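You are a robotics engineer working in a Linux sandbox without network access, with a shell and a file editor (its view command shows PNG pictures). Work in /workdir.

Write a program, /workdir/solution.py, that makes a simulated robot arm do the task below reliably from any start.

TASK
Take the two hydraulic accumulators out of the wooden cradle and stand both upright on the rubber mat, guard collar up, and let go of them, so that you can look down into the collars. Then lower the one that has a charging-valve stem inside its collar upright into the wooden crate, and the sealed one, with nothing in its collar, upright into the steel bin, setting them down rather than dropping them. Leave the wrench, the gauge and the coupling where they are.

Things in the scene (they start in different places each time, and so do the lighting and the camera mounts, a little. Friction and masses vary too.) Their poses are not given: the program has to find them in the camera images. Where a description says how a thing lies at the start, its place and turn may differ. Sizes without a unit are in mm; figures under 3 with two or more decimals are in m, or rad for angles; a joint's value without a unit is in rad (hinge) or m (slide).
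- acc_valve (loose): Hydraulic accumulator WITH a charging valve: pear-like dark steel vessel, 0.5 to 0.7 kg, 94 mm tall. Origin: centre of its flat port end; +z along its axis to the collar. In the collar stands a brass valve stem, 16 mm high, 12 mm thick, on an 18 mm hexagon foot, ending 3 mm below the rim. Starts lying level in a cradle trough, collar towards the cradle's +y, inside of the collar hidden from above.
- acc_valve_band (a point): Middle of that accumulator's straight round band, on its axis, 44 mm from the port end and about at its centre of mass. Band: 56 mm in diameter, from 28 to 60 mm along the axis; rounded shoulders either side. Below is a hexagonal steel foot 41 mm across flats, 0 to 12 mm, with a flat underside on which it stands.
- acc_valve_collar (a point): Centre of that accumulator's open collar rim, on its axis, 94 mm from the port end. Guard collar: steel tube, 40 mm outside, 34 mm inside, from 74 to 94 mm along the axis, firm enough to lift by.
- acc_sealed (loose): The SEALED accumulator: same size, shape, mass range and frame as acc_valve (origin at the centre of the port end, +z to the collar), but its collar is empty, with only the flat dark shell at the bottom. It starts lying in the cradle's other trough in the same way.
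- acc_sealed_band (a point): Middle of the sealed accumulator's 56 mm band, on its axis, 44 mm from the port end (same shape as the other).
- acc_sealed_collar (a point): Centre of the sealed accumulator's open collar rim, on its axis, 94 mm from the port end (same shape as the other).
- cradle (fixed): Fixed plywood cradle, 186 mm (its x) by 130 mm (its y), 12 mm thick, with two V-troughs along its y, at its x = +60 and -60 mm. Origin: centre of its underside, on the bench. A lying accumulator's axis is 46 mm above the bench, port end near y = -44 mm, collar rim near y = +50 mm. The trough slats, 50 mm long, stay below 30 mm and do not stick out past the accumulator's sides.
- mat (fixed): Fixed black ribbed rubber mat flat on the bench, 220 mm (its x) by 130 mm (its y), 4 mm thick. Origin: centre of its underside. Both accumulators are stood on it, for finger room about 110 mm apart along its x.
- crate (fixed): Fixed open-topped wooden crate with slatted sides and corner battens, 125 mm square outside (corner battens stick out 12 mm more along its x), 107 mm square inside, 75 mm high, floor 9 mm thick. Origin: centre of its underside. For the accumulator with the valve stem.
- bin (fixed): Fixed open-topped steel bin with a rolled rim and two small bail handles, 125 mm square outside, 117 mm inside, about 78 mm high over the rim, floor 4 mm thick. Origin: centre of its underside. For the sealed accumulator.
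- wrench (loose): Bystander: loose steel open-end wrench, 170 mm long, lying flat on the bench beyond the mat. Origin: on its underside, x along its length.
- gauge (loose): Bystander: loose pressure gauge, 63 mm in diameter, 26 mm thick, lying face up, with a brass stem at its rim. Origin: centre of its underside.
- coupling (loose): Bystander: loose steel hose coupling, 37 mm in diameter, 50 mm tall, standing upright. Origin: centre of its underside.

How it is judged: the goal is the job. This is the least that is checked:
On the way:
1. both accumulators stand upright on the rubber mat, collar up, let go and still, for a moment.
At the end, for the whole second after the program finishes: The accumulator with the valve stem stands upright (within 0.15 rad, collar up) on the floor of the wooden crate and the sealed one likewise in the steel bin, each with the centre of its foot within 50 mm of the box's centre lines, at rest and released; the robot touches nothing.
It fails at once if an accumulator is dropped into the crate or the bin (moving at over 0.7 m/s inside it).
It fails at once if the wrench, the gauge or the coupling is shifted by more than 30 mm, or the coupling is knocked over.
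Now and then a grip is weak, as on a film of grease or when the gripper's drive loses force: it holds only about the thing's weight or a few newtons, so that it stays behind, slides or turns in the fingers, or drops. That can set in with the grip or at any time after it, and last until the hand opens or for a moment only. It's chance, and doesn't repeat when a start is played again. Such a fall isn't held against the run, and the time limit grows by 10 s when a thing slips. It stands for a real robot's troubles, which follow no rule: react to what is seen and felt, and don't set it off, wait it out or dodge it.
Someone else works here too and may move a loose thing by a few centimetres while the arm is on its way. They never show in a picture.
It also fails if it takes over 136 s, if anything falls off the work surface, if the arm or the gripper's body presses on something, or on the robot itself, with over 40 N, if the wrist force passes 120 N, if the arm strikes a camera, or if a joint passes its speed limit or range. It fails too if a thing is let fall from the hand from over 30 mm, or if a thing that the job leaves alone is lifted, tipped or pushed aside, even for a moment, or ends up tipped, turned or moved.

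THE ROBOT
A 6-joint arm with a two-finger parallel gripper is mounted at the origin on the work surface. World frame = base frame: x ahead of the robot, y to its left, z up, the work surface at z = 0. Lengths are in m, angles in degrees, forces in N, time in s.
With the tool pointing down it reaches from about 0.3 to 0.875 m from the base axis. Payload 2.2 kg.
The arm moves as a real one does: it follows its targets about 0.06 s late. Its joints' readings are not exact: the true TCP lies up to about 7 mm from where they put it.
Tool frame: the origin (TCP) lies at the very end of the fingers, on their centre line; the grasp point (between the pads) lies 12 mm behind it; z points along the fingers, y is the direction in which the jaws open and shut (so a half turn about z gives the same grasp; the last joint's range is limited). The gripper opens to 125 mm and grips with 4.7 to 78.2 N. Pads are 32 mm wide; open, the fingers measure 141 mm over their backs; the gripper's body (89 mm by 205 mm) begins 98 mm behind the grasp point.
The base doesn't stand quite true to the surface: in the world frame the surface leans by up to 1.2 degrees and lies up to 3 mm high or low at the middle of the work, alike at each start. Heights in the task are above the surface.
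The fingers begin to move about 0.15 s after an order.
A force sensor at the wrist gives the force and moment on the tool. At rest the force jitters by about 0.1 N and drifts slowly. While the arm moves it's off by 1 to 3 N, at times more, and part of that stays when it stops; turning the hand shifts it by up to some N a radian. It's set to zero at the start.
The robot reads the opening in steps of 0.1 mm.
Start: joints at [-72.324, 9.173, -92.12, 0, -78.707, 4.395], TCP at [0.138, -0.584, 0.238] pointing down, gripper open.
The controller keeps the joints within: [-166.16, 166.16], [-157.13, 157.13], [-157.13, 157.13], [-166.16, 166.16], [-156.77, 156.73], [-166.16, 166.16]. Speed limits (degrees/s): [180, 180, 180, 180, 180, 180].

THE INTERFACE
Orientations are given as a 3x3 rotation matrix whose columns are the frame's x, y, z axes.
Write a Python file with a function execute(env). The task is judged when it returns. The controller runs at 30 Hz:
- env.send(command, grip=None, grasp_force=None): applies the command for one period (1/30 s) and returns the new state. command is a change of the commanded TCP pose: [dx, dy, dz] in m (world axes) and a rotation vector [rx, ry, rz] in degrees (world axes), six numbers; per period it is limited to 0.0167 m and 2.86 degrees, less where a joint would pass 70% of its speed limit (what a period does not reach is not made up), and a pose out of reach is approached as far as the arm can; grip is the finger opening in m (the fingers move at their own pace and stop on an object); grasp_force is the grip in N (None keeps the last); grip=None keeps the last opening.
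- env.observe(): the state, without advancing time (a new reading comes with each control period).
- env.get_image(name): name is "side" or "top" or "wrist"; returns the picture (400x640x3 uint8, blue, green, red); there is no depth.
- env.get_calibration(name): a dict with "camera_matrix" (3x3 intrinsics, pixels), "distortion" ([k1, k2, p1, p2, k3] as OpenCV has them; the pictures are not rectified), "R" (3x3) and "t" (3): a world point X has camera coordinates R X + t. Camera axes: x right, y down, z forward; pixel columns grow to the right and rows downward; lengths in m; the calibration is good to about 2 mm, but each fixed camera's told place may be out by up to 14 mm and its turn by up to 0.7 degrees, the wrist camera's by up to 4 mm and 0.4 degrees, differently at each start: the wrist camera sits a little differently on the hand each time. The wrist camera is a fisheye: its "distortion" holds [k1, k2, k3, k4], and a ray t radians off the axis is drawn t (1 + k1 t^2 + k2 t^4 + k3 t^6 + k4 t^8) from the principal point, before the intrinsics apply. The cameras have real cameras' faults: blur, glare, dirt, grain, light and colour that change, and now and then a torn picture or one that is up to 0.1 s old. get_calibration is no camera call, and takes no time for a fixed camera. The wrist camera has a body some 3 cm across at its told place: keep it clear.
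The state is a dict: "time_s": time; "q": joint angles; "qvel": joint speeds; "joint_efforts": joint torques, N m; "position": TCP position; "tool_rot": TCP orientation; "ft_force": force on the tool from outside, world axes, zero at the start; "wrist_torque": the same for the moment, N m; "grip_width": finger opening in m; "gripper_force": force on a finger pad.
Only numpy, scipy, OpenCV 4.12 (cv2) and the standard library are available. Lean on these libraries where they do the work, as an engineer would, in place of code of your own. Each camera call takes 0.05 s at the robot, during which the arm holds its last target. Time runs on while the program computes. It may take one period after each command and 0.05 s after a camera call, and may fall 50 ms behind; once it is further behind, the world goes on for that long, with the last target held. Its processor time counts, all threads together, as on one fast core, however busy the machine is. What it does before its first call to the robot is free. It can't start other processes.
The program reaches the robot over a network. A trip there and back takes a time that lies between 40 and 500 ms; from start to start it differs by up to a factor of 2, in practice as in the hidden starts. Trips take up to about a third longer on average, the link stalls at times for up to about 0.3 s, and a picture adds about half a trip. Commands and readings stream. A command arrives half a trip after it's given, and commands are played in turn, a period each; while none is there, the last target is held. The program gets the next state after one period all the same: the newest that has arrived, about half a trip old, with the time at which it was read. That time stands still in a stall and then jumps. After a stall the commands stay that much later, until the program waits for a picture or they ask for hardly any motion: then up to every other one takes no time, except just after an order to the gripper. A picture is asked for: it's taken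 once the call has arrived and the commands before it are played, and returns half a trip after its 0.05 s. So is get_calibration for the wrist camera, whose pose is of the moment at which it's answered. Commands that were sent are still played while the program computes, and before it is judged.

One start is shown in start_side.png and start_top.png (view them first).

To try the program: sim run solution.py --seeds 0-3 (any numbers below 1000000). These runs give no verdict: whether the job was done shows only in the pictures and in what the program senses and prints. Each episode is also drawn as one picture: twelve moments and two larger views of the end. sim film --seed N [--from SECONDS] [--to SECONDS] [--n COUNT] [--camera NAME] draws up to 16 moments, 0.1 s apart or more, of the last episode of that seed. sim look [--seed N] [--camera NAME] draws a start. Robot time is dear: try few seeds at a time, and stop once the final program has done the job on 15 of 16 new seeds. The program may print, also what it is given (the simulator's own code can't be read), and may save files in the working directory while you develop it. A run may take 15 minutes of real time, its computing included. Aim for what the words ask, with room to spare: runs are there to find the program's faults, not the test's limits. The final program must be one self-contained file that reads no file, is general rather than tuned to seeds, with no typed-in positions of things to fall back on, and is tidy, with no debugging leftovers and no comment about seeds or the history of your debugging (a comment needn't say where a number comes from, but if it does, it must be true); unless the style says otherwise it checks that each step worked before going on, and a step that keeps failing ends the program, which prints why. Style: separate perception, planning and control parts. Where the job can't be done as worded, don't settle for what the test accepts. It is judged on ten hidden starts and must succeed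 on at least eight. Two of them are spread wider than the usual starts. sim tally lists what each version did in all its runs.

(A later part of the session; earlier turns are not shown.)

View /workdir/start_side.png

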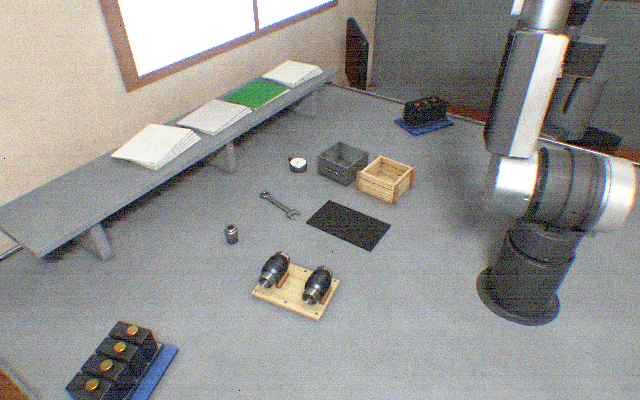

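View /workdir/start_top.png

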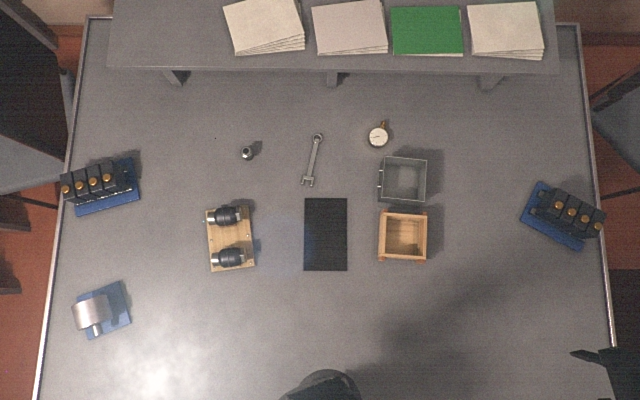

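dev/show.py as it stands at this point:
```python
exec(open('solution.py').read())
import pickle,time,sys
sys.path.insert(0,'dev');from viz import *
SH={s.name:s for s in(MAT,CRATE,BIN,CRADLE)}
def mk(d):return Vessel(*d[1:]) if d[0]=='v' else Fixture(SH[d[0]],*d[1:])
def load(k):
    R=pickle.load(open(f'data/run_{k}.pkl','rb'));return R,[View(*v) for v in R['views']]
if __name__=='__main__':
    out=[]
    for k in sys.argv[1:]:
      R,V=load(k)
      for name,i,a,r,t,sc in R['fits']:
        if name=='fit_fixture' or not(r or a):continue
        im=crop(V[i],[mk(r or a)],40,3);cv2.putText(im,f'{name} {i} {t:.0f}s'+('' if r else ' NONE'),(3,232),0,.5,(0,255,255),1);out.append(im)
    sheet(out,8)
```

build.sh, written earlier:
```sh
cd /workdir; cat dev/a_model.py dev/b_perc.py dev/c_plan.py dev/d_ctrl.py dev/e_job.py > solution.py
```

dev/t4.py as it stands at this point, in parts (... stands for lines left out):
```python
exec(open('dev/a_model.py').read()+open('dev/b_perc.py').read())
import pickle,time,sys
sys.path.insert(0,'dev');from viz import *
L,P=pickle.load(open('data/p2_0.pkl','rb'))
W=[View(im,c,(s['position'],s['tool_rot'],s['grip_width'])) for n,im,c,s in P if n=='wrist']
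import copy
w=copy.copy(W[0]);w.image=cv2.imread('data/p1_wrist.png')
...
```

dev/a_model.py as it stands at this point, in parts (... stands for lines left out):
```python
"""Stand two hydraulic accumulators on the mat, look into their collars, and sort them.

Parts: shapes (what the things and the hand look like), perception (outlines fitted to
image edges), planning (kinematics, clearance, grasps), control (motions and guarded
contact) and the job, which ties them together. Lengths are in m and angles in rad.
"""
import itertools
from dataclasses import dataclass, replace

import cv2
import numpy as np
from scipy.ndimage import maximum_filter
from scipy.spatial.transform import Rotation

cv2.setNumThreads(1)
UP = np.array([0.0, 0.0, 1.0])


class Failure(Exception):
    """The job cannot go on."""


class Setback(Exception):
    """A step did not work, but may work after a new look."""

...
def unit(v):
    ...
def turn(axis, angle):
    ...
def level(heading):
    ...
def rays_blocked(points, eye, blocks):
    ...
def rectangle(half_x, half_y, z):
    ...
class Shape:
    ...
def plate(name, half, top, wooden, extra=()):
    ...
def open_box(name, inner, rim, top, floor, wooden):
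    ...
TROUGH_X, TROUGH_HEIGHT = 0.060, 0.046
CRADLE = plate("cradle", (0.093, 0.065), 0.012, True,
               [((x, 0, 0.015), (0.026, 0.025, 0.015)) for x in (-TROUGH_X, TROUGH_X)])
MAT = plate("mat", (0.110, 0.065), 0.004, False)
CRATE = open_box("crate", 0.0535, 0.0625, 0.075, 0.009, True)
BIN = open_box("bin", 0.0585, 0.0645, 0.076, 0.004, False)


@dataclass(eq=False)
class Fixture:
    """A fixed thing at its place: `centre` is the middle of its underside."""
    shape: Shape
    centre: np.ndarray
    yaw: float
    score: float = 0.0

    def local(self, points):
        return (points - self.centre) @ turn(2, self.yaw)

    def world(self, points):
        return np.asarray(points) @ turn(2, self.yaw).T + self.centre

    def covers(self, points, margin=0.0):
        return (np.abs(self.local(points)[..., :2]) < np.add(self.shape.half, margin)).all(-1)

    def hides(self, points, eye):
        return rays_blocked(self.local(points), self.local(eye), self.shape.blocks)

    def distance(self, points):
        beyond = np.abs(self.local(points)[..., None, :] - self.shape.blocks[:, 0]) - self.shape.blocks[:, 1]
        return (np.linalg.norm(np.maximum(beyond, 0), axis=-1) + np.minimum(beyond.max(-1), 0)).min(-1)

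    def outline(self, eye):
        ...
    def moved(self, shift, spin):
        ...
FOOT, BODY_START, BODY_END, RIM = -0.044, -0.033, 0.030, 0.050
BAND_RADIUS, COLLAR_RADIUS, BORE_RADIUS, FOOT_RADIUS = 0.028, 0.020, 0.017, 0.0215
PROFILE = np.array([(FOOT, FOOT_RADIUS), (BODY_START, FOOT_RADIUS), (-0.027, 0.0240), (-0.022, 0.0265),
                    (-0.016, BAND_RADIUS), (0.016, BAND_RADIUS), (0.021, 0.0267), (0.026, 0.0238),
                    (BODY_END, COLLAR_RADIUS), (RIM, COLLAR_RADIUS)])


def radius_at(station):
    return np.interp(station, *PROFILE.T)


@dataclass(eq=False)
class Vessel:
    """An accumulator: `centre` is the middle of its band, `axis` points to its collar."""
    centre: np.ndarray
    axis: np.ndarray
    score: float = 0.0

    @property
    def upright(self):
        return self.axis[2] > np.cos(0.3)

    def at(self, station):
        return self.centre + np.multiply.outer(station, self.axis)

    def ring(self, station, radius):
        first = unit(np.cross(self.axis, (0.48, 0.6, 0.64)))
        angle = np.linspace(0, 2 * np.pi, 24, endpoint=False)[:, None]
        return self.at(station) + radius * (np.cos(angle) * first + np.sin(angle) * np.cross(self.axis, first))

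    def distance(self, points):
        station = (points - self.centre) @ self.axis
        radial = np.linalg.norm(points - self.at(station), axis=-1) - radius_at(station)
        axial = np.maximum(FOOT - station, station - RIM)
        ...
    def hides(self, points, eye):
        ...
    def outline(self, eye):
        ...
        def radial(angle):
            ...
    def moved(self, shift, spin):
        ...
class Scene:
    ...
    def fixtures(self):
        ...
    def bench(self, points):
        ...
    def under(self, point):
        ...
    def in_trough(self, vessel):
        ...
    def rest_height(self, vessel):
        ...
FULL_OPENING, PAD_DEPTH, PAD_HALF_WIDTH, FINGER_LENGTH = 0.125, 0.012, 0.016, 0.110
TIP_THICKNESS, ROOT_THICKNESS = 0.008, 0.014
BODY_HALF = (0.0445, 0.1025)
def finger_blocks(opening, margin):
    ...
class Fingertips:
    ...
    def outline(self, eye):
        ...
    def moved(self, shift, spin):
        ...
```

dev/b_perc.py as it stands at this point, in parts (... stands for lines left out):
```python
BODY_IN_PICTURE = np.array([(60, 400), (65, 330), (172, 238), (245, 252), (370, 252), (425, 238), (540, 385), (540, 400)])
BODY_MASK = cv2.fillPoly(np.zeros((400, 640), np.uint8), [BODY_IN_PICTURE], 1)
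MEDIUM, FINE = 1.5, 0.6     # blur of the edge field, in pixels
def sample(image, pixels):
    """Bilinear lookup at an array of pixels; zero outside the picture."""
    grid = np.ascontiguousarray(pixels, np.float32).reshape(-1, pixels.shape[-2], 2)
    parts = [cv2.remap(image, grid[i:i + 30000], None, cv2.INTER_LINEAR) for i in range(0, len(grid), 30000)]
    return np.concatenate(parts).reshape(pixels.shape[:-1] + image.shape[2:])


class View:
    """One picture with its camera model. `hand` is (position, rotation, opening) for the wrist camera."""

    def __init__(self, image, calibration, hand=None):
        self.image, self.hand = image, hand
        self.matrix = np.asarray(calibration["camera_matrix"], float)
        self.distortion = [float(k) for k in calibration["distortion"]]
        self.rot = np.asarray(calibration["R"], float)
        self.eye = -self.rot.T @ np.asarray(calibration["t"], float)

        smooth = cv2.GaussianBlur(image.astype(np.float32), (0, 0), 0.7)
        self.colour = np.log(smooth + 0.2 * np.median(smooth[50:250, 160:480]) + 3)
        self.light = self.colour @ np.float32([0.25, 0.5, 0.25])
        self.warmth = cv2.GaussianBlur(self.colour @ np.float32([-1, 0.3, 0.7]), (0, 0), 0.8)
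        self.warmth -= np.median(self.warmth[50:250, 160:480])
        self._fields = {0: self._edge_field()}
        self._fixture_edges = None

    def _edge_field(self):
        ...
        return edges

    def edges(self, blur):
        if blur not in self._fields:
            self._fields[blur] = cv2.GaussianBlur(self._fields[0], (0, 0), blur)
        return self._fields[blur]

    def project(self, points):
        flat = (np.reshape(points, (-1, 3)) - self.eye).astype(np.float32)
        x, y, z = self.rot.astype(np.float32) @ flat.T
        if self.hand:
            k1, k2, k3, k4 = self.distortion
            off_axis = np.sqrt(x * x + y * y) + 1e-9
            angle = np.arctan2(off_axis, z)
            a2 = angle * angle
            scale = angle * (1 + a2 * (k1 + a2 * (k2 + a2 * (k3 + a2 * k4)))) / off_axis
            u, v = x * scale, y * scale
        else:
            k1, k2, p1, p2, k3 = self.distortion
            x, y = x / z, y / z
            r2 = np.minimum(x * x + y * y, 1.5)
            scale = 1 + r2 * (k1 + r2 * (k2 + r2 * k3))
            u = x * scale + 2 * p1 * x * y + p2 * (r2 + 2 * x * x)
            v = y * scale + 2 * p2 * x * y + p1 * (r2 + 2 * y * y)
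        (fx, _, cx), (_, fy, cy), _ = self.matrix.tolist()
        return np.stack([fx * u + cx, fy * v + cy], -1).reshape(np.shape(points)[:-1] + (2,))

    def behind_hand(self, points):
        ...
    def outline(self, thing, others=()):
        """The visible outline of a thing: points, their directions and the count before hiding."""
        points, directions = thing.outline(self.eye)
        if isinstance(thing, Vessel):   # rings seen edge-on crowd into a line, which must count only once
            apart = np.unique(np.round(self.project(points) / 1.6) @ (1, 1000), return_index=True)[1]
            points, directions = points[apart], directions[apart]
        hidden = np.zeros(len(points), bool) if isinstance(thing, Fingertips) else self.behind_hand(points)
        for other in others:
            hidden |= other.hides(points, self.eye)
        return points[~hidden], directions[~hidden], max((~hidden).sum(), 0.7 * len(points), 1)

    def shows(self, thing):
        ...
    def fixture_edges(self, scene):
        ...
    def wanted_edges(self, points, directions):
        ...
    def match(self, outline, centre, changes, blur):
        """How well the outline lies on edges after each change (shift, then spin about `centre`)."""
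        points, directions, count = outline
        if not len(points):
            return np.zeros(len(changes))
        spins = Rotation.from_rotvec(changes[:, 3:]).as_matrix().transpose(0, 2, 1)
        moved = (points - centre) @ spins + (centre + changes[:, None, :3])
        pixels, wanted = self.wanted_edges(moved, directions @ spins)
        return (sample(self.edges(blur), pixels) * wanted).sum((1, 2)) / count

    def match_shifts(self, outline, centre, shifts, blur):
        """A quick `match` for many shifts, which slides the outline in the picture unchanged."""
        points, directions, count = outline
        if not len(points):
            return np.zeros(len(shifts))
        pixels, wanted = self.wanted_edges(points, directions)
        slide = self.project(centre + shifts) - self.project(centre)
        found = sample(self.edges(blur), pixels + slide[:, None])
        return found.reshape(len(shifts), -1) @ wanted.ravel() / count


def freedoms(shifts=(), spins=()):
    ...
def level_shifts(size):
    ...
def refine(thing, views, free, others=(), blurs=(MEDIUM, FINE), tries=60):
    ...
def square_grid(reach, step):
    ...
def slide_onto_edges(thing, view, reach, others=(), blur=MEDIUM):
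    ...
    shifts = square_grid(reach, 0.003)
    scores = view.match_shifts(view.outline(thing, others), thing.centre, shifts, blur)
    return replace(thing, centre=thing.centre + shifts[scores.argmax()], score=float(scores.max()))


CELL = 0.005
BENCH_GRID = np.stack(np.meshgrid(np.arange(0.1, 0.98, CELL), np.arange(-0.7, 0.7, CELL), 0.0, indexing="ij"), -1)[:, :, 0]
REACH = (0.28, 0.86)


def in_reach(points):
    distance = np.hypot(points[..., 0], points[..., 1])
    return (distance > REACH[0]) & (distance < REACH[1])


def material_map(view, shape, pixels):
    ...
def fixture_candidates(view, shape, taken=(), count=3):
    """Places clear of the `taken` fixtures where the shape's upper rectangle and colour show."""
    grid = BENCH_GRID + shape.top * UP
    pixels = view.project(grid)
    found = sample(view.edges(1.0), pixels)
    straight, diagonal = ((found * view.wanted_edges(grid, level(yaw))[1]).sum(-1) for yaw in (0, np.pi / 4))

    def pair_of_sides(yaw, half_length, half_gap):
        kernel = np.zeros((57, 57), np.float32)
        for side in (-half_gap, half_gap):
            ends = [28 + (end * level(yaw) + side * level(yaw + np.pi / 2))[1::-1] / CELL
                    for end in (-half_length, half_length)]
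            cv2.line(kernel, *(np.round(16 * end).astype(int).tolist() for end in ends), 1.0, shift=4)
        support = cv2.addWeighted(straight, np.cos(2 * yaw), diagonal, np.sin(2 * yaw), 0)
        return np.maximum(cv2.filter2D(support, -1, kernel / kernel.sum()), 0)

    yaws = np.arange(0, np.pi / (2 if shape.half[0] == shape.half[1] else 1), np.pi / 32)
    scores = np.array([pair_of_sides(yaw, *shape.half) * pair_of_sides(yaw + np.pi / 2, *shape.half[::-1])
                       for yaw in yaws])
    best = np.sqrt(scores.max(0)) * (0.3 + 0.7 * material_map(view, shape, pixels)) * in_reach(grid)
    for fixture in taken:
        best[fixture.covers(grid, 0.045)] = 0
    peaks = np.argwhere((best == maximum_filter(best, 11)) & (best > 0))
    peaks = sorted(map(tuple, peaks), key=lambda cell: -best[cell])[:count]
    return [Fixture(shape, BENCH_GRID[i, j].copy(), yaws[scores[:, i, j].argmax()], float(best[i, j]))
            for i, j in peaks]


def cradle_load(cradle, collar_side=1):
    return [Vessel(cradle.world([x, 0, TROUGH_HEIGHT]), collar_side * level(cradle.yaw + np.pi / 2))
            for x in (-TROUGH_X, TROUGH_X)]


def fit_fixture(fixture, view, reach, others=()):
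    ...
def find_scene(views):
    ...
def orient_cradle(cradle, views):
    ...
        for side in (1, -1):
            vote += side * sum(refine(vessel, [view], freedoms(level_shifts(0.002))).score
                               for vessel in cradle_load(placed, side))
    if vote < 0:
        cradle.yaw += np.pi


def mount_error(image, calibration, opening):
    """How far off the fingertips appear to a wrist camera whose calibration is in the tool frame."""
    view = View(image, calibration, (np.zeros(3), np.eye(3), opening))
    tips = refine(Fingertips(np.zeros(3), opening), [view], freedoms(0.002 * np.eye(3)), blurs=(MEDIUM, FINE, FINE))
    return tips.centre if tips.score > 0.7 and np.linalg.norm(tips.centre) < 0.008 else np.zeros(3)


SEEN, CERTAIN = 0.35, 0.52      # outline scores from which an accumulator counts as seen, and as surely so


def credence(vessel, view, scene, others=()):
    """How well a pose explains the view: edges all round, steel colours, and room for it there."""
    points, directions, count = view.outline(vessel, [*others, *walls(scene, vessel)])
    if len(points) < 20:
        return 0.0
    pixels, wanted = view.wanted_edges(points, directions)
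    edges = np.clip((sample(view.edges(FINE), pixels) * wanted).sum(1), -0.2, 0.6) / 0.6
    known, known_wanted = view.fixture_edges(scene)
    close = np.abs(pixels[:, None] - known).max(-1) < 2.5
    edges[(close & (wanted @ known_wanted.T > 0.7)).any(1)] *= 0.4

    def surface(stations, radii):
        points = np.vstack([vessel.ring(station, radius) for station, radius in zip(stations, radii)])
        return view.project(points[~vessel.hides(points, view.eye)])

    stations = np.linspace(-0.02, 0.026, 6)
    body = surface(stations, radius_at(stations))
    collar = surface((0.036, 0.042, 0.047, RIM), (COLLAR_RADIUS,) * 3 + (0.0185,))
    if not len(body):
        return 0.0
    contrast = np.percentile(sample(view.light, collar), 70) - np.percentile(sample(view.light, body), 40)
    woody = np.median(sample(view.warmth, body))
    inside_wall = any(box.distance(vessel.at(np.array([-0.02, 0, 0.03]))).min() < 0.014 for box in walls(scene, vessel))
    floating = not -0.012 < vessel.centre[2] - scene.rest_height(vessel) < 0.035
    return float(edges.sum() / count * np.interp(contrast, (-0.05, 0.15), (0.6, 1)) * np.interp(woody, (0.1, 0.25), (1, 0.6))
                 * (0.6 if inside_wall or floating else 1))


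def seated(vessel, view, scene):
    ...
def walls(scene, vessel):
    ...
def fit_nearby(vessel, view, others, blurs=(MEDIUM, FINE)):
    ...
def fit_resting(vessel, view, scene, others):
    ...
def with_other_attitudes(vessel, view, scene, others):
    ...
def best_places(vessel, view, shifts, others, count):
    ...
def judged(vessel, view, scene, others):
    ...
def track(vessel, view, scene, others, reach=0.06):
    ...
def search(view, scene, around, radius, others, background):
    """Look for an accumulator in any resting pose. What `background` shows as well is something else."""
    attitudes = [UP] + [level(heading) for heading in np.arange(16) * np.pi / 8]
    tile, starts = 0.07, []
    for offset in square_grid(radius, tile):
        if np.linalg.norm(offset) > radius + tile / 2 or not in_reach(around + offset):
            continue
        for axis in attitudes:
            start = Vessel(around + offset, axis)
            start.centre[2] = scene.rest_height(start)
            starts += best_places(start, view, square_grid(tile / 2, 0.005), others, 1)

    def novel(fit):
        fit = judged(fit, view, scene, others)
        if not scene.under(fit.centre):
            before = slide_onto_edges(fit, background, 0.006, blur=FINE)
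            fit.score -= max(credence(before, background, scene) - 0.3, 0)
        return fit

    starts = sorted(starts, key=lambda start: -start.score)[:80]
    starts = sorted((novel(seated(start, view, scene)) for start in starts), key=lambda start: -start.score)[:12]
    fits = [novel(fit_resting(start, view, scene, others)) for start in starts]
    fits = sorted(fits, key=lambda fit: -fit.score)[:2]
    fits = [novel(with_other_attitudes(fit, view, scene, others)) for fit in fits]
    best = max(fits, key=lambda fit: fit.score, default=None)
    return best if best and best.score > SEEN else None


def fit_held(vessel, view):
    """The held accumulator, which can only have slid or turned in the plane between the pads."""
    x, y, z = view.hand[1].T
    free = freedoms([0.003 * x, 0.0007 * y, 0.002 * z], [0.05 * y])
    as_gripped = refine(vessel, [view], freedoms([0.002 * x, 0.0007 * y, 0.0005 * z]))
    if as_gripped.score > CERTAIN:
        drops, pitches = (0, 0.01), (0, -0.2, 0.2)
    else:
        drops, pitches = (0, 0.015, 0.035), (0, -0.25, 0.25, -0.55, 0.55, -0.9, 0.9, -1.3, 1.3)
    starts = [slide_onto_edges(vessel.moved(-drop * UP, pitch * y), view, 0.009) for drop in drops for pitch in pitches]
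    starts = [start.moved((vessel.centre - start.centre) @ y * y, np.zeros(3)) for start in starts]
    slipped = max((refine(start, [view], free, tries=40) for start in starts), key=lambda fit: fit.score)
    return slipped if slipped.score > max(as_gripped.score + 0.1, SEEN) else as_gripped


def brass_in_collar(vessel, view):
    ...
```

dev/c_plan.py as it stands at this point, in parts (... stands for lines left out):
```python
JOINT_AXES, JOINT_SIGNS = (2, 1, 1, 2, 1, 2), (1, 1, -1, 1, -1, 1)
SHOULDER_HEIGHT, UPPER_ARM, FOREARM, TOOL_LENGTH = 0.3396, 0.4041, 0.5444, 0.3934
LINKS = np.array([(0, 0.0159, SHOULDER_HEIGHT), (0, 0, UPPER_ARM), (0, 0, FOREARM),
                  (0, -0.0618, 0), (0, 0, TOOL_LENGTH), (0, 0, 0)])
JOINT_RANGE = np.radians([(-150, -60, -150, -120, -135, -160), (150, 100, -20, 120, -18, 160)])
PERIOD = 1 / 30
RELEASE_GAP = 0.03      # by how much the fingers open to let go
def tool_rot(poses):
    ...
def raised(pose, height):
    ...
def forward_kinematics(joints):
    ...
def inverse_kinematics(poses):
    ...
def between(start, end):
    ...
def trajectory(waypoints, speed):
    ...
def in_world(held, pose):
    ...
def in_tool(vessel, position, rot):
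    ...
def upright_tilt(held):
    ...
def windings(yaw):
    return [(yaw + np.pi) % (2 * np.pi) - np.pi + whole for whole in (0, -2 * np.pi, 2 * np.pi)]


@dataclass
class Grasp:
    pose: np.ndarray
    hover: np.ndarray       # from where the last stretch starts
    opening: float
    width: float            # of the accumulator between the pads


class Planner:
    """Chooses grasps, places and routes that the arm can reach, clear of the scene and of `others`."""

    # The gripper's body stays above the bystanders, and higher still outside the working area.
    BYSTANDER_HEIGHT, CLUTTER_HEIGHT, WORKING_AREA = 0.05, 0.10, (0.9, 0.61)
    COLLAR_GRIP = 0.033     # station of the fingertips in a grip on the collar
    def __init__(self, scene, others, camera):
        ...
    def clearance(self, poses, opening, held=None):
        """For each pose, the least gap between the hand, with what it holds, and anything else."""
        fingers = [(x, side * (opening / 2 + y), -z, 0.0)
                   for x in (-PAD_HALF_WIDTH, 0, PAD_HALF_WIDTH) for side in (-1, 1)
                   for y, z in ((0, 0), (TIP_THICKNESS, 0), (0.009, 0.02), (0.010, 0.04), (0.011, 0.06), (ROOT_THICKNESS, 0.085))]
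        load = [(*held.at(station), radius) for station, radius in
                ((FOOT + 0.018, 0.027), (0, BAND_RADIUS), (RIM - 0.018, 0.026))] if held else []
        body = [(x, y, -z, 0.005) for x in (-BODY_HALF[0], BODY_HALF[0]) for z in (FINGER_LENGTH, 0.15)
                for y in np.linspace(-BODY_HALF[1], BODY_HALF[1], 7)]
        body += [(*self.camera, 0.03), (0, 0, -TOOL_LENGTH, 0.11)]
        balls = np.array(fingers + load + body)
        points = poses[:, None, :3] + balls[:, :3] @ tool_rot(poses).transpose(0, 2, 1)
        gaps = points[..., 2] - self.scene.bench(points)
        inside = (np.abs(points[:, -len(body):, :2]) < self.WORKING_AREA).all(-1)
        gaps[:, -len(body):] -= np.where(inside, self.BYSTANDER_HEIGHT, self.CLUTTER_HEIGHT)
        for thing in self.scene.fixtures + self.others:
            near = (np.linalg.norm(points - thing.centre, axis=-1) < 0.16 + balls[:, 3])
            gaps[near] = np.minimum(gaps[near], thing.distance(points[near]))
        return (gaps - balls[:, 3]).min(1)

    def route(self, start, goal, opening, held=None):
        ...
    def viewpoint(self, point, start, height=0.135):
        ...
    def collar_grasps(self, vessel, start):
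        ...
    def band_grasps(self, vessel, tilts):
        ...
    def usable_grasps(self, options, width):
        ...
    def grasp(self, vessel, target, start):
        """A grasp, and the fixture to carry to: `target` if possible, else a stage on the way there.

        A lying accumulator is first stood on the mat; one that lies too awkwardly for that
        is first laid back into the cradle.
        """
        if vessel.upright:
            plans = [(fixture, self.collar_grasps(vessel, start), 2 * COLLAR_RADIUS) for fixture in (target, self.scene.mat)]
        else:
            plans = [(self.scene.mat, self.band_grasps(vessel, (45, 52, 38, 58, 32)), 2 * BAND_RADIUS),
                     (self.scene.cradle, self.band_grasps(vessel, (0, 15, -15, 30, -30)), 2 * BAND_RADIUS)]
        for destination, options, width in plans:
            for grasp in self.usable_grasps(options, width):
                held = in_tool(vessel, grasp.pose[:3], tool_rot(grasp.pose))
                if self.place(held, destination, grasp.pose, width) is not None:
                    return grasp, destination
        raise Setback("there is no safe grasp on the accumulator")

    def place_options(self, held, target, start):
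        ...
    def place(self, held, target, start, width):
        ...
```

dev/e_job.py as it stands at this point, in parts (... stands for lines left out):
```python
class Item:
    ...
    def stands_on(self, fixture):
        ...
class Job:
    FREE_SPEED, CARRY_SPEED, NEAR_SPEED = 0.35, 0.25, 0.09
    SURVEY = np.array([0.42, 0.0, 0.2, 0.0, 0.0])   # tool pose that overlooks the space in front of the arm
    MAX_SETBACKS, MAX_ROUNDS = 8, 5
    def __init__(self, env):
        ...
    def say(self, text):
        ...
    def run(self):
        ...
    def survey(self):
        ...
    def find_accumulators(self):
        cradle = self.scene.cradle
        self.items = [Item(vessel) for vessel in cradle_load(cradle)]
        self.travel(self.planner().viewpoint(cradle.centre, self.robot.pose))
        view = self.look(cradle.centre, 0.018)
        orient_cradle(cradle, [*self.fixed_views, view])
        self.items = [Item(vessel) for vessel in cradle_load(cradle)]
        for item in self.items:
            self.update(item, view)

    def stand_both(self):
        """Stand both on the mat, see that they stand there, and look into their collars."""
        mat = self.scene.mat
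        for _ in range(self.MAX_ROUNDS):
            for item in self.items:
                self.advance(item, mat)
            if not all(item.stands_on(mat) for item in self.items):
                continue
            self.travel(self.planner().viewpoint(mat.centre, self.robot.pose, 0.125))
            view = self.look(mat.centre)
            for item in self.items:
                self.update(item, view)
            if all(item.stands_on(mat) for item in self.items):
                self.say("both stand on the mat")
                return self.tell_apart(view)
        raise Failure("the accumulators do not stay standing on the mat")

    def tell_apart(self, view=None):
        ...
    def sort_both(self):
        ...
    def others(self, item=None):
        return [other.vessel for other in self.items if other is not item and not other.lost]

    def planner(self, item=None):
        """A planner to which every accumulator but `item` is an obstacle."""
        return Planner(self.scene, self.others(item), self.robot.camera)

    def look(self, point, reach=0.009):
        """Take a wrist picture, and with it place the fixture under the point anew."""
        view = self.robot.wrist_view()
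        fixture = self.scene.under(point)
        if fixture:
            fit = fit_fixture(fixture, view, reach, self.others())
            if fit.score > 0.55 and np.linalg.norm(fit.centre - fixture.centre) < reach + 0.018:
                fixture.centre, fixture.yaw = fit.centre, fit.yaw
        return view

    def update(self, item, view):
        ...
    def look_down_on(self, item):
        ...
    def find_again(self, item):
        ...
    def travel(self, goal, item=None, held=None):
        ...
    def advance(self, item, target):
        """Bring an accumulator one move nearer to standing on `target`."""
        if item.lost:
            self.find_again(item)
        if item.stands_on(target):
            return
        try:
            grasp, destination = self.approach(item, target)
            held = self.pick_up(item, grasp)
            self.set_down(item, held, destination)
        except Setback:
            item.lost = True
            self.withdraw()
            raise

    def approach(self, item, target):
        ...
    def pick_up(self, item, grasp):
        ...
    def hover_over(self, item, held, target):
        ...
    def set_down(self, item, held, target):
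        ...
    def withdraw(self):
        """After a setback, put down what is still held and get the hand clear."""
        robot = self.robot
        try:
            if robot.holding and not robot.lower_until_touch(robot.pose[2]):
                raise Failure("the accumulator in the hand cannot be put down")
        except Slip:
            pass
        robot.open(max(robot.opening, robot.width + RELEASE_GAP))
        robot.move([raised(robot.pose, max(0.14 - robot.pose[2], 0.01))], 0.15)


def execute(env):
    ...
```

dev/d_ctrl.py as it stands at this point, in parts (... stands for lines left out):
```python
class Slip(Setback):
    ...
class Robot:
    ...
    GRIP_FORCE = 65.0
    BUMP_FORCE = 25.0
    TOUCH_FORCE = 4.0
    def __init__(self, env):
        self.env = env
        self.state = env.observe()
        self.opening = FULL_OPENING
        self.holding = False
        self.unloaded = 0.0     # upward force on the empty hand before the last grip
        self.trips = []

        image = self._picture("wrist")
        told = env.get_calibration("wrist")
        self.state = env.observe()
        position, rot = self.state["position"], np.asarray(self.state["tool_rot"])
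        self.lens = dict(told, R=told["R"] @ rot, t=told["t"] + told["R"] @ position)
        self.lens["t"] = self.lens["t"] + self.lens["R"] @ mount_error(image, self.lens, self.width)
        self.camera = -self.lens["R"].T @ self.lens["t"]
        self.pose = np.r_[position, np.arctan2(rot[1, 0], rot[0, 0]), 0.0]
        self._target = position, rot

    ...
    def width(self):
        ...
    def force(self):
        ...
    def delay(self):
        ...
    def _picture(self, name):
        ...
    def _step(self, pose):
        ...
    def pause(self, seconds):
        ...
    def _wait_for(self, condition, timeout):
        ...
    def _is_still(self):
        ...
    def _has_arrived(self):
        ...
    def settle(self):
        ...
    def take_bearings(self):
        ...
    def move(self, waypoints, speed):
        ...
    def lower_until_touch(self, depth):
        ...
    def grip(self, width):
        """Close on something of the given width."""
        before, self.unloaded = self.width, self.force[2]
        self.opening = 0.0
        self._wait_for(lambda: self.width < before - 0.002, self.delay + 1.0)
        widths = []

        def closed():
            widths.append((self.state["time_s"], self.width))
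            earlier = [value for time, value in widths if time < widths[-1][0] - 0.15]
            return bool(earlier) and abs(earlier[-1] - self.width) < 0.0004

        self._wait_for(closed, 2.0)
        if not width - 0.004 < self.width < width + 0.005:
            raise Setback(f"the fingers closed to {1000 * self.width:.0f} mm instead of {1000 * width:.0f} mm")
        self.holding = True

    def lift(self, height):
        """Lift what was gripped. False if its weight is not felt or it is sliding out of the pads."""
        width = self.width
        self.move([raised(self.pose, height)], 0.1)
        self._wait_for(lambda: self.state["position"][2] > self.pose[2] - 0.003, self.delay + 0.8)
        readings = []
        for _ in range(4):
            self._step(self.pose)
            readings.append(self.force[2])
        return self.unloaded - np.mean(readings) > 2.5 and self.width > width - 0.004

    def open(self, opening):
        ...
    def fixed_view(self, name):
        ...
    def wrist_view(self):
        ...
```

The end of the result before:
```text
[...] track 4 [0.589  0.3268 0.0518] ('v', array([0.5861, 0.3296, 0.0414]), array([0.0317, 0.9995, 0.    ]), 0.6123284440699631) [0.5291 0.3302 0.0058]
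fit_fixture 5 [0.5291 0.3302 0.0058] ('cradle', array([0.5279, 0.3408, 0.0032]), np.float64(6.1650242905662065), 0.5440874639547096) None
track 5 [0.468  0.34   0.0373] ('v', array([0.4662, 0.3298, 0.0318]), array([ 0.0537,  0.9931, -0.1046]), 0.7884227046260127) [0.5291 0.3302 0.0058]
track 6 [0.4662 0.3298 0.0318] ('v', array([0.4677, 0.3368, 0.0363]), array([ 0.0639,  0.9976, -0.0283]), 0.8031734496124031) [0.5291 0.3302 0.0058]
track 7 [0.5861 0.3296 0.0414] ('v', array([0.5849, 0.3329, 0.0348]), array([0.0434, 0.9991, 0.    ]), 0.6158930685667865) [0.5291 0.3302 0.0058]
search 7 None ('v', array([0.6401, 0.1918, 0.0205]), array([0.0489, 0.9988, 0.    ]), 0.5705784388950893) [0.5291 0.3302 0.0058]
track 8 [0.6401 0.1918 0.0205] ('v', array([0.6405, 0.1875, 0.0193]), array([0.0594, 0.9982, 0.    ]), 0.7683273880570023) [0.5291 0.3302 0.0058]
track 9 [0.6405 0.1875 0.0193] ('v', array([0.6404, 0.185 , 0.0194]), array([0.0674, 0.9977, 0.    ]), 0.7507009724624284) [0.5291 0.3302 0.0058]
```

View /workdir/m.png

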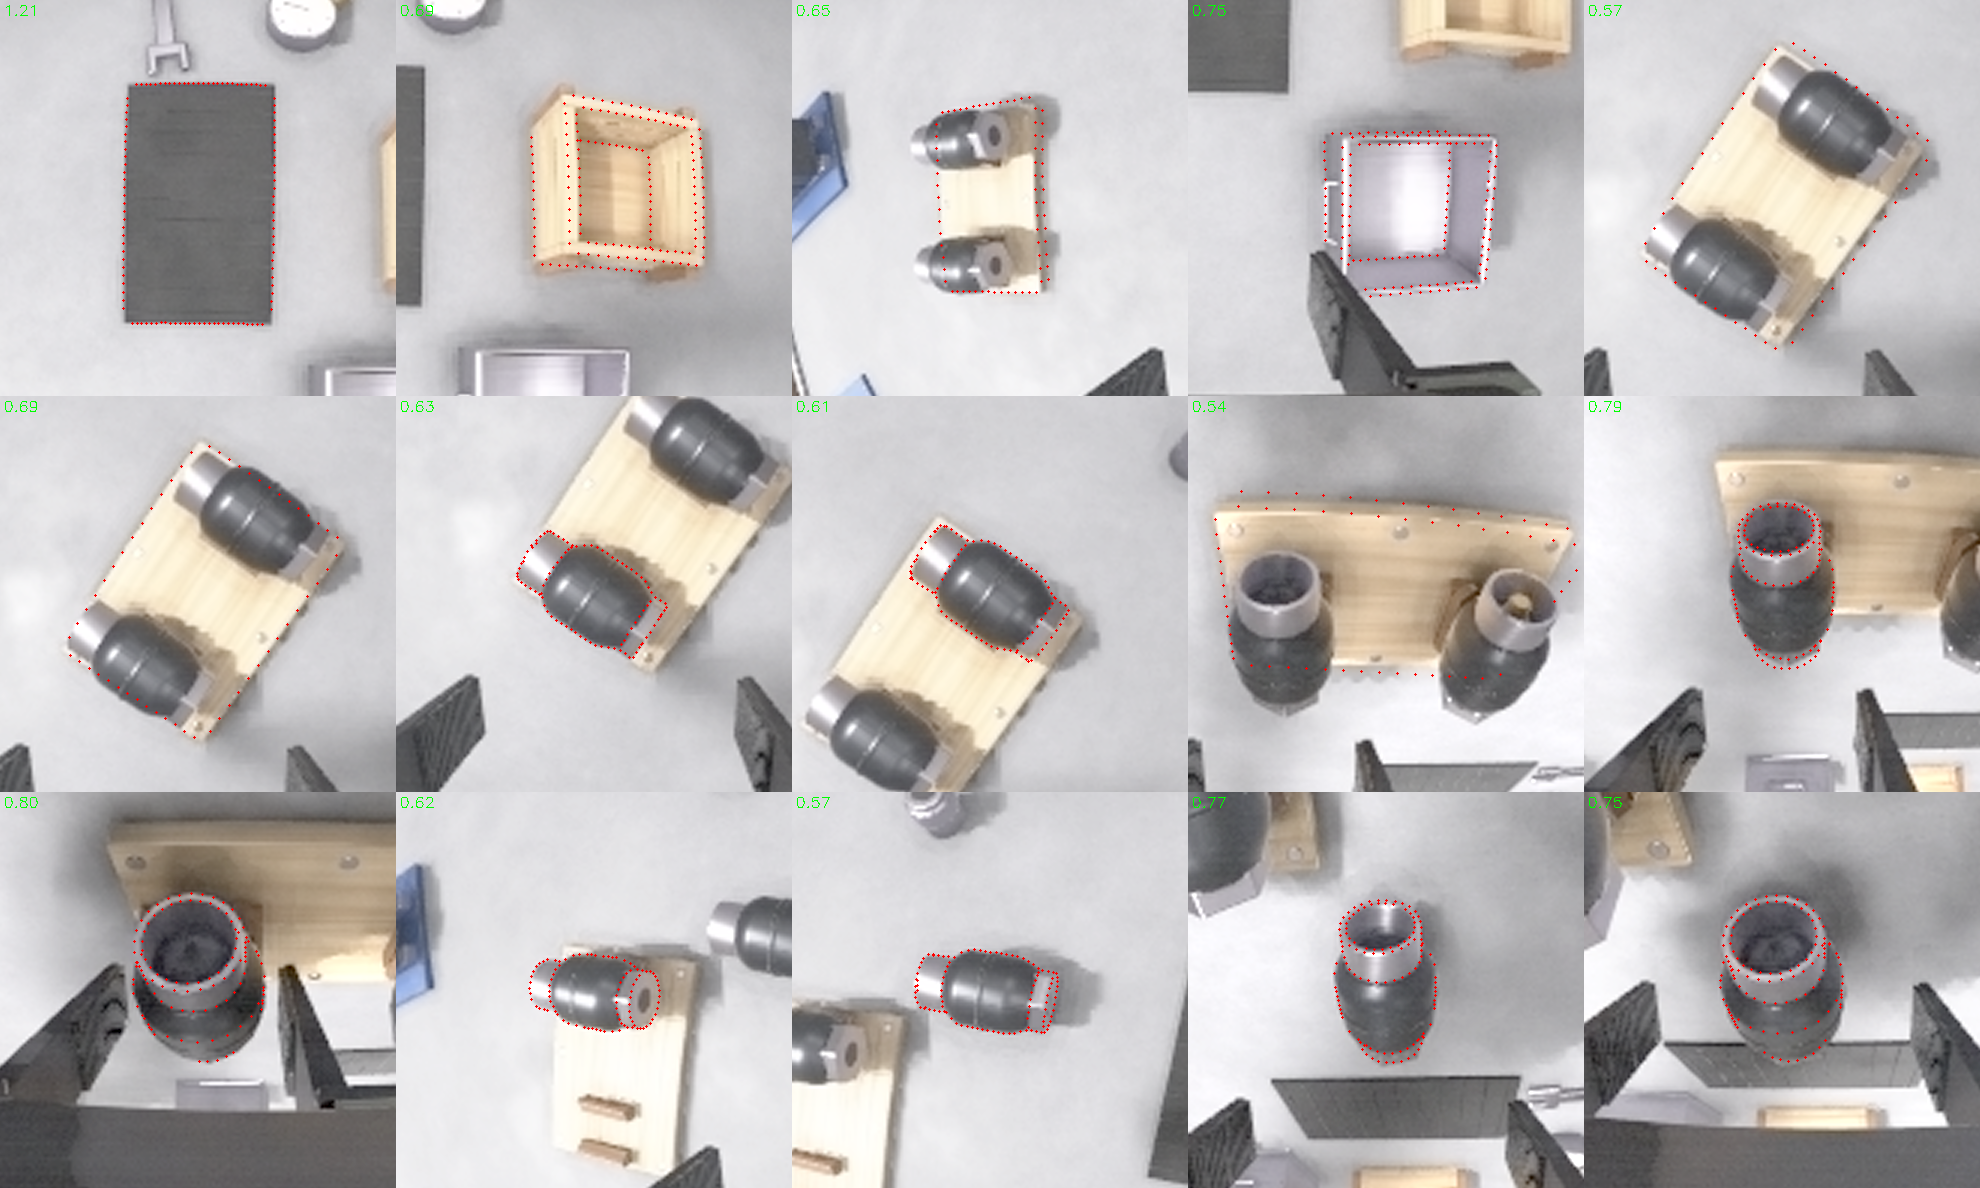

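```bash
cd /workdir; python3 - <<'E'
def sub(s,a,b):
    assert s.count(a)==1,(a,s.count(a));return s.replace(a,b)
s=open('dev/a_model.py').read()
s=sub(s,'''@dataclass(eq=False)
class Scene:''','''@dataclass(eq=False)
class LoadedCradle(Fixture):
    """The cradle as it starts, with an accumulator in each trough."""

    @property
    def load(self):
        return [Vessel(self.world([x, 0, TROUGH_HEIGHT]), level(self.yaw + np.pi / 2)) for x in (-TROUGH_X, TROUGH_X)]

    def outline(self, eye):
        points, directions = super().outline(eye)
        load = self.load
        seen = ~(load[0].hides(points, eye) | load[1].hides(points, eye))
        parts = [(points[seen], directions[seen])] + [(p[::2], d[::2]) for p, d in (vessel.outline(eye) for vessel in load)]
        return tuple(map(np.vstack, zip(*parts)))


@dataclass(eq=False)
class Scene:''')
open('dev/a_model.py','w').write(s)

s=open('dev/b_perc.py').read()
a=s.index("        self._fields = {0:");b=s.index("    def project(")
s=s[:a]+'''        self._fields = {}
        self._fixture_edges = None

    def _edge_field(self, *channels):
        """Edge direction as a doubled-angle vector, of a length that hardly depends on contrast."""
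        energy, doubled = 0, 0
        for channel in channels:
            gx, gy = cv2.Scharr(channel, -1, 1, 0) / 32, cv2.Scharr(channel, -1, 0, 1) / 32
            energy = energy + gx * gx + gy * gy
            doubled = doubled + cv2.merge([gx * gx - gy * gy, 2 * gx * gy])
        noise = 6 * np.median(energy[50:250, 160:480]) + 0.012 ** 2
        edges = doubled / (0.4 * energy + 0.8 * cv2.GaussianBlur(energy, (0, 0), 2) + noise)[..., None]
        if self.hand:
            edges[BODY_MASK > 0] = 0
        return edges

    def edges(self, blur, wooden=False):
        """The blurred edge field. For wooden things it favours edges of colour, which shadows do not make."""
        if (blur, wooden) not in self._fields:
            if blur:
                edges = cv2.GaussianBlur(self.edges(0, wooden), (0, 0), blur)
            elif wooden:
                edges = 0.6 * self.edges(0) + 0.5 * self._edge_field(self.warmth)
            else:
                edges = self._edge_field(self.light, 0.6 * self.warmth)
            self._fields[blur, wooden] = edges
        return self._fields[blur, wooden]

'''+s[b:]
s=sub(s,'''        """The visible outline of a thing: points, their directions and the count before hiding."""''','''        """The part of a thing's outline that neither the hand nor `others` hide."""''')
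s=sub(s,"        return points[~hidden], directions[~hidden], max((~hidden).sum(), 0.7 * len(points), 1)","        return Outline(points[~hidden], directions[~hidden], max((~hidden).sum(), 0.7 * len(points), 1),\n                       isinstance(thing, Fixture) and thing.shape.wooden)")
s=sub(s,"class View:",'''class Outline(NamedTuple):
    points: np.ndarray
    directions: np.ndarray
    count: float    # what a score is averaged over: more than the points if most are hidden
    wooden: bool


class View:''')
s=s.replace("points, directions, count = outline","points, directions, count, wooden = outline").replace("sample(self.edges(blur), pixels","sample(self.edges(blur, wooden), pixels").replace("points, directions, count = view.outline","points, directions, count, _ = view.outline")
s=sub(s,"found = sample(view.edges(1.0), pixels)","found = sample(view.edges(1.0, shape.wooden), pixels)")
s=sub(s,"    return [Fixture(shape, BENCH_GRID[i, j].copy(), yaws[scores[:, i, j].argmax()], float(best[i, j]))\n            for i, j in peaks]","    kind = LoadedCradle if shape is CRADLE else Fixture\n    return [kind(shape, BENCH_GRID[i, j].copy(), yaws[scores[:, i, j].argmax()]) for i, j in peaks]")
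a=s.index("def cradle_load");b=s.index("def mount_error")
s=s[:a]+'''def fit_fixture(fixture, view, reach, others=(), depths=(-0.012, 0.0, 0.012)):
    """Fit a fixture that is known to within `reach` to one view, trying it at several distances."""
    ray = unit(fixture.centre - view.eye)
    free = freedoms(level_shifts(0.002) + [0.005 * ray], [0.035 * UP])
    starts = [slide_onto_edges(fixture.moved(depth * ray, np.zeros(3)), view, reach, others) for depth in depths]
    best = max((refine(start, [view], free, others) for start in starts), key=lambda fit: fit.score)
    return refine(best, [view], 0.5 * free, others, (FINE,))


def either_way_round(cradle):
    return [cradle, replace(cradle, yaw=cradle.yaw + np.pi)]


def find_scene(views):
    """The fixed things, each where all the views agree best, and placed by the last view."""
    found = []
    for shape in (MAT, CRATE, CRADLE, BIN):
        guesses = []
        for guess in [guess for view in views for guess in fixture_candidates(view, shape, found)]:
            if all(np.linalg.norm(guess.centre - other.centre) > 0.02 for other in guesses):
                guesses.append(guess)
        if shape is CRADLE:
            guesses = [way for guess in guesses for way in either_way_round(guess)]
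        materials = [material_map(view, shape, view.project(BENCH_GRID + shape.top * UP)) for view in views]
        ranked = []
        for guess in guesses:
            cell = tuple(np.round((guess.centre - BENCH_GRID[0, 0])[:2] / CELL).astype(int))
            fits = [fit_fixture(guess, view, 0.024, depths=(0,)) for view in views]
            merit = np.mean([fit.score * (0.3 + 0.7 * material[cell]) for fit, material in zip(fits, materials)])
            ranked.append((merit, fits[-1]))
        merit, best = max(ranked, key=lambda entry: entry[0], default=(0, None))
        if merit < 0.22:
            raise Setback(f"the {shape.name} is not to be seen")
        found.append(fit_fixture(best, views[-1], 0.006))
    return Scene(*found)


def place_cradle(cradle, close_view, far_views):
    """Fit the loaded cradle to a close view. Only its load tells which way round it is."""
    fits = [fit_fixture(way, close_view, 0.021, depths=np.linspace(-0.024, 0.024, 5)) for way in either_way_round(cradle)]
    return max(fits, key=lambda fit: fit.score + sum(fit_fixture(fit, view, 0.027, depths=(0,)).score for view in far_views))


'''+s[b:]
s=sub(s,'''    woody = np.median(sample(view.warmth, body))
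''','''    ground = vessel.centre * (1, 1, 0) + scene.bench(vessel.centre) * UP
    around = view.project(Vessel(ground, UP).ring(0, 0.06))
    woody = np.median(sample(view.warmth, body)) / max(np.percentile(sample(view.warmth, around), 80), 0.25)
    heart = view.project(vessel.at(np.linspace(-0.02, RIM, 8))[:, None] + 0.5 * (vessel.ring(0, COLLAR_RADIUS) - vessel.centre))
    pale = not scene.under(ground) and np.median(sample(view.light, heart)) > np.median(sample(view.light, around)) - 0.05
''')
s=sub(s,"np.interp(woody, (0.1, 0.25), (1, 0.6))","np.interp(woody, (0.6, 0.9), (1, 0.6))")
s=sub(s,"if inside_wall or floating","if inside_wall or floating or pale")
s=sub(s,"SEEN, CERTAIN = 0.35, 0.52      # outline scores from which an accumulator counts as seen, and as surely so","SEEN, CERTAIN = 0.45, 0.62      # credence from which an accumulator counts as seen, and as surely so")
s=sub(s,"if as_gripped.score > CERTAIN:","if as_gripped.score > 0.5:")
s=sub(s,"max(as_gripped.score + 0.1, SEEN)","max(as_gripped.score + 0.1, 0.4)")
s=sub(s,'''        if np.linalg.norm(offset) > radius + tile / 2 or not in_reach(around + offset):''','''        if np.linalg.norm(offset) > radius + tile / 2 or not in_reach(around + offset) or abs(around[1] + offset[1]) > WORKING_AREA[1]:''')
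s=sub(s,"REACH = (0.28, 0.86)\n","")
open('dev/b_perc.py','w').write(s)
s=open('dev/a_model.py').read()
s=sub(s,"import cv2\n","import cv2\n").replace("from dataclasses import dataclass, replace\n","from dataclasses import dataclass, replace\nfrom typing import NamedTuple\n")
s=sub(s,"UP = np.array([0.0, 0.0, 1.0])\n","UP = np.array([0.0, 0.0, 1.0])\nREACH = (0.28, 0.86)            # from the base axis\nWORKING_AREA = (0.9, 0.61)      # largest x and |y| of the part of the bench that is worked on\n")
open('dev/a_model.py','w').write(s)
s=open('dev/c_plan.py').read()
s=sub(s,"BYSTANDER_HEIGHT, CLUTTER_HEIGHT, WORKING_AREA = 0.05, 0.10, (0.9, 0.61)","BYSTANDER_HEIGHT, CLUTTER_HEIGHT = 0.05, 0.10").replace("self.WORKING_AREA","WORKING_AREA")
s=sub(s,'''2 * BAND_RADIUS)]
        for destination''','''2 * BAND_RADIUS)]
            if self.scene.under(vessel.centre) in (self.scene.crate, self.scene.bin):
                del plans[0]    # a leaning hand's camera cannot see into a box
        for destination''')
open('dev/c_plan.py','w').write(s)
s=open('dev/e_job.py').read()
a=s.index("        cradle = self.scene.cradle\n");b=s.index("        for item in self.items:\n            self.update(item, view)\n\n    def stand_both")
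s=s[:a]+'''        """Look down on the cradle, to place it and its load exactly."""
        self.items = [Item(vessel) for vessel in self.scene.cradle.load]
        self.travel(self.planner().viewpoint(self.scene.cradle.centre, self.robot.pose))
        view = self.robot.wrist_view()
        cradle = place_cradle(self.scene.cradle, view, self.fixed_views)
        self.scene.cradle = Fixture(CRADLE, cradle.centre, cradle.yaw)
        self.items = [Item(vessel) for vessel in cradle.load]
'''+s[b:]
s=sub(s,"def look(self, point, reach=0.009):","def look(self, point):").replace("fit_fixture(fixture, view, reach, self.others())","fit_fixture(fixture, view, 0.009, self.others())").replace("< reach + 0.018","< 0.02")
s=sub(s,'''        try:
            grasp, destination = self.approach(item, target)
''','''        try:
            grasp, destination = self.approach(item, target)
''')
s=sub(s,"        robot.open(max(robot.opening, robot.width + RELEASE_GAP))","        robot.open(max(robot.opening, min(robot.opening_before_grip, 2 * BAND_RADIUS + RELEASE_GAP)))")
open('dev/e_job.py','w').write(s)
s=open('dev/d_ctrl.py').read()
s=sub(s,"self.opening = FULL_OPENING\n","self.opening = self.opening_before_grip = FULL_OPENING\n")
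s=sub(s,"        self.opening = 0.0\n","        self.opening_before_grip, self.opening = self.opening, 0.0\n")
s=sub(s,'''        self.holding = True
''','''        if not self.grips_firmly:
            raise Setback("the grip is weak")
        self.holding = True
''')
s=sub(s,'''    @property
    def delay''','''    @property
    def grips_firmly(self):
        return self.state["gripper_force"] > 0.5 * self.GRIP_FORCE

    @property
    def delay''')
s=sub(s,"> 2.5 and self.width > width - 0.004","> 2.5 and self.width > width - 0.004 and self.grips_firmly")
s=sub(s,"False if its weight is not felt or it is sliding out of the pads.","False if its weight is not felt, or the grip on it is failing.")
open('dev/d_ctrl.py','w').write(s)
E
sh dev/build.sh
cat > dev/t10.py <<'E'
import sys;sys.path.insert(0,'dev')
from show import *
from multiprocessing import Pool
np.set_printoptions(precision=1,suppress=True,linewidth=160)
def job(k):
    R,V=load(k);t=time.time();S=find_scene([V[1],V[3]]);t1=time.time()-t;o=[k,'%.1fs'%t1,'survey',S.cradle.centre*1e3,round(S.cradle.yaw%6.283,2)]
    c=place_cradle(S.cradle,V[4],V[1:3]);o+=['\n  over',c.centre*1e3,round(c.yaw%6.283,2),round(c.score,2),'%.1fs'%(time.time()-t-t1)]
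    w=either_way_round(c);o+=[[round(fit_fixture(x,v,.027).score,2) for x in w] for v in(V[1],V[2],V[4])]
    S.cradle=Fixture(CRADLE,c.centre,c.yaw);A=[track(a,V[4],S,[]) for a in c.load];o+=[S.cradle.local(a.centre)*1e3 for a in A]
    f=fit_fixture(S.cradle,V[5],.009,A);o+=['\n  hover',(f.centre-c.centre)*1e3,round(f.score,2)]
    for cr in(f,S.cradle):
        S.cradle=cr;a=track(A[0],V[5],S,A[1:]);b=track(a,V[6],S,A[1:]);o+=[cr.local(a.centre)*1e3,(b.centre-a.centre)*1e3,round(a.axis[2],2),round(b.axis[2],2),'|']
    return o,[crop(V[4],[c],66,2),crop(V[5],[f],66,2)]
if __name__=='__main__':
    out=[]
    for o,I in Pool(4).map(job,sys.argv[1:]):print(*o);out+=I
    sheet(out,6)
E
OMP_NUM_THREADS=1 python3 dev/t10.py 228495 230661 230767 230560 230726 231969 232004 232113 232161
```

View /workdir/m.png

```text
228495 2.2s survey [491.5 350.2  -7.6] 0.38 
  over [496.7 347.2 -11.6] 0.39 0.53 0.2s [0.52, 0.42] [0.68, 0.63] [0.53, 0.41] [-60.3  -0.7  45.1] [59.8 -0.  46.7] 
  hover [-1.8  0.4  2.2] 0.78 [-59.4  -8.2  43.5] [1.1 0.3 1.8] 0.0 0.0 | [-61.   -5.8  45.5] [ 1.  -0.9  0.8] 0.0 0.0 |
230661 2.1s survey [517.5 314.4  -8.8] 6.03 
  over [522.3 311.2 -12. ] 6.03 0.36 0.2s [0.46, 0.35] [0.6, 0.5] [0.36, 0.33] [-60.3  -0.   44.5] [60.5  0.  45.1] 
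  hover [ 3.9 -6.1 -0.6] 0.52 [-65.2   1.3  45.6] [ 1.3 -2.5  1.9] 0.0 0.0 | [-59.9  -5.5  44.7] [1.8 0.4 2.3] 0.0 0.0 |
230767 2.0s survey [525.6 250.1 -12.4] 6.01 
  over [529.4 243.8  -8.7] 6.01 0.58 0.2s [0.42, 0.35] [0.56, 0.49] [0.58, 0.51] [-60.2   0.6  44.7] [59.3  0.7 47.1] 
  hover [-1.5 -2.1  0.6] 0.74 [-59.1  -1.7  44.4] [-0.  -0.9  1. ] 0.0 0.0 | [-60.   -1.9  45. ] [-0.1 -1.1  0.9] 0.0 0.0 |
230560 2.1s survey [538.6 303.7 -10.8] 5.99 
  over [543.8 301.8  -8.9] 6.0 0.45 0.2s [0.53, 0.45] [0.57, 0.54] [0.45, 0.41] [-60.    0.5  44.6] [60.   0.3 45.5] 
  hover [-1.1  2.3  3.6] 0.64 [-58.1  -5.3  41.1] [ 0.3 -1.8 -0.3] 0.0 0.0 | [-60.   -2.1  43.8] [-0.  -0.2 -0.3] 0.0 0.0 |
230726 2.1s survey [451.4 334.4  -8.9] 0.39 
  over [455.8 331.5  -9.2] 0.42 0.41 0.2s [0.46, 0.38] [0.67, 0.61] [0.41, 0.4] [-60.    0.2  46.1] [60.6  0.2 42.4] 
  hover [-0.9 -5.2 -1.6] 0.68 [-58.2  -2.3  46.7] [ 1.4 -0.9 -0.7] 0.0 0.0 | [-61.1  -3.6  44.8] [ 1.6 -1.3 -0.3] 0.0 0.0 |
231969 2.0s survey [526.2 253.3  -8.2] 0.08 
  over [529.3 249.7  -9.7] 0.09 0.5 0.2s [0.52, 0.43] [0.63, 0.56] [0.5, 0.42] [-60.1  -0.5  45. ] [60.7 -0.3 44.7] 
  hover [-2.5  1.8  4.7] 0.77 [-57.1  -4.7  42.7] [ 0.4 -5.  -0.9] 0.0 0.0 | [-60.1  -7.   44.5] [ 0.4 -0.2  2.3] 0.0 0.0 |
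232004 2.1s survey [523.7 334.5  -7.5] 6.24 
  over [527.5 335.4 -10.6] 6.2 0.4 0.2s [0.48, 0.4] [0.53, 0.46] [0.4, 0.36] [-61.4   0.7  43.1] [60.2 -0.3 45.1] 
  hover [-2.4 -1.8  0.5] 0.68 [-58.5  -2.9  42.4] [1.1 0.6 2.2] 0.0 0.0 | [-60.7  -5.3  42.9] [1.1 2.1 3. ] 0.0 0.0 |
232113 2.1s survey [532.8 307.9  -8.3] 6.21 
  over [538.9 307.6  -9.6] 6.23 0.53 0.2s [0.52, 0.45] [0.61, 0.52] [0.53, 0.48] [-60.   -0.2  42.8] [60.7  0.3 44.3] 
  hover [ 0.1 -3.1  0.7] 0.75 [-60.1  -4.4  41.9] [ 0.3 -0.   1.7] 0.0 0.0 | [-59.9  -6.3  42.6] [ 0.3 -0.   1.7] 0.0 0.0 |
232161 2.0s survey [538.  242.7 -10.2] 5.95 
  over [543.  239.  -10.2] 5.94 0.48 0.2s [0.51, 0.44] [0.52, 0.46] [0.48, 0.43] [-61.    0.1  45.4] [60.6 -0.2 44.8] 
  hover [-0.  -0.4  1.8] 0.71 [-60.2  -4.9  42.3] [ 0.8 -0.2  1.6] 0.0 0.0 | [-60.2  -5.7  44.3] [1.1 0.3 1.7] 0.0 0.0 |
```

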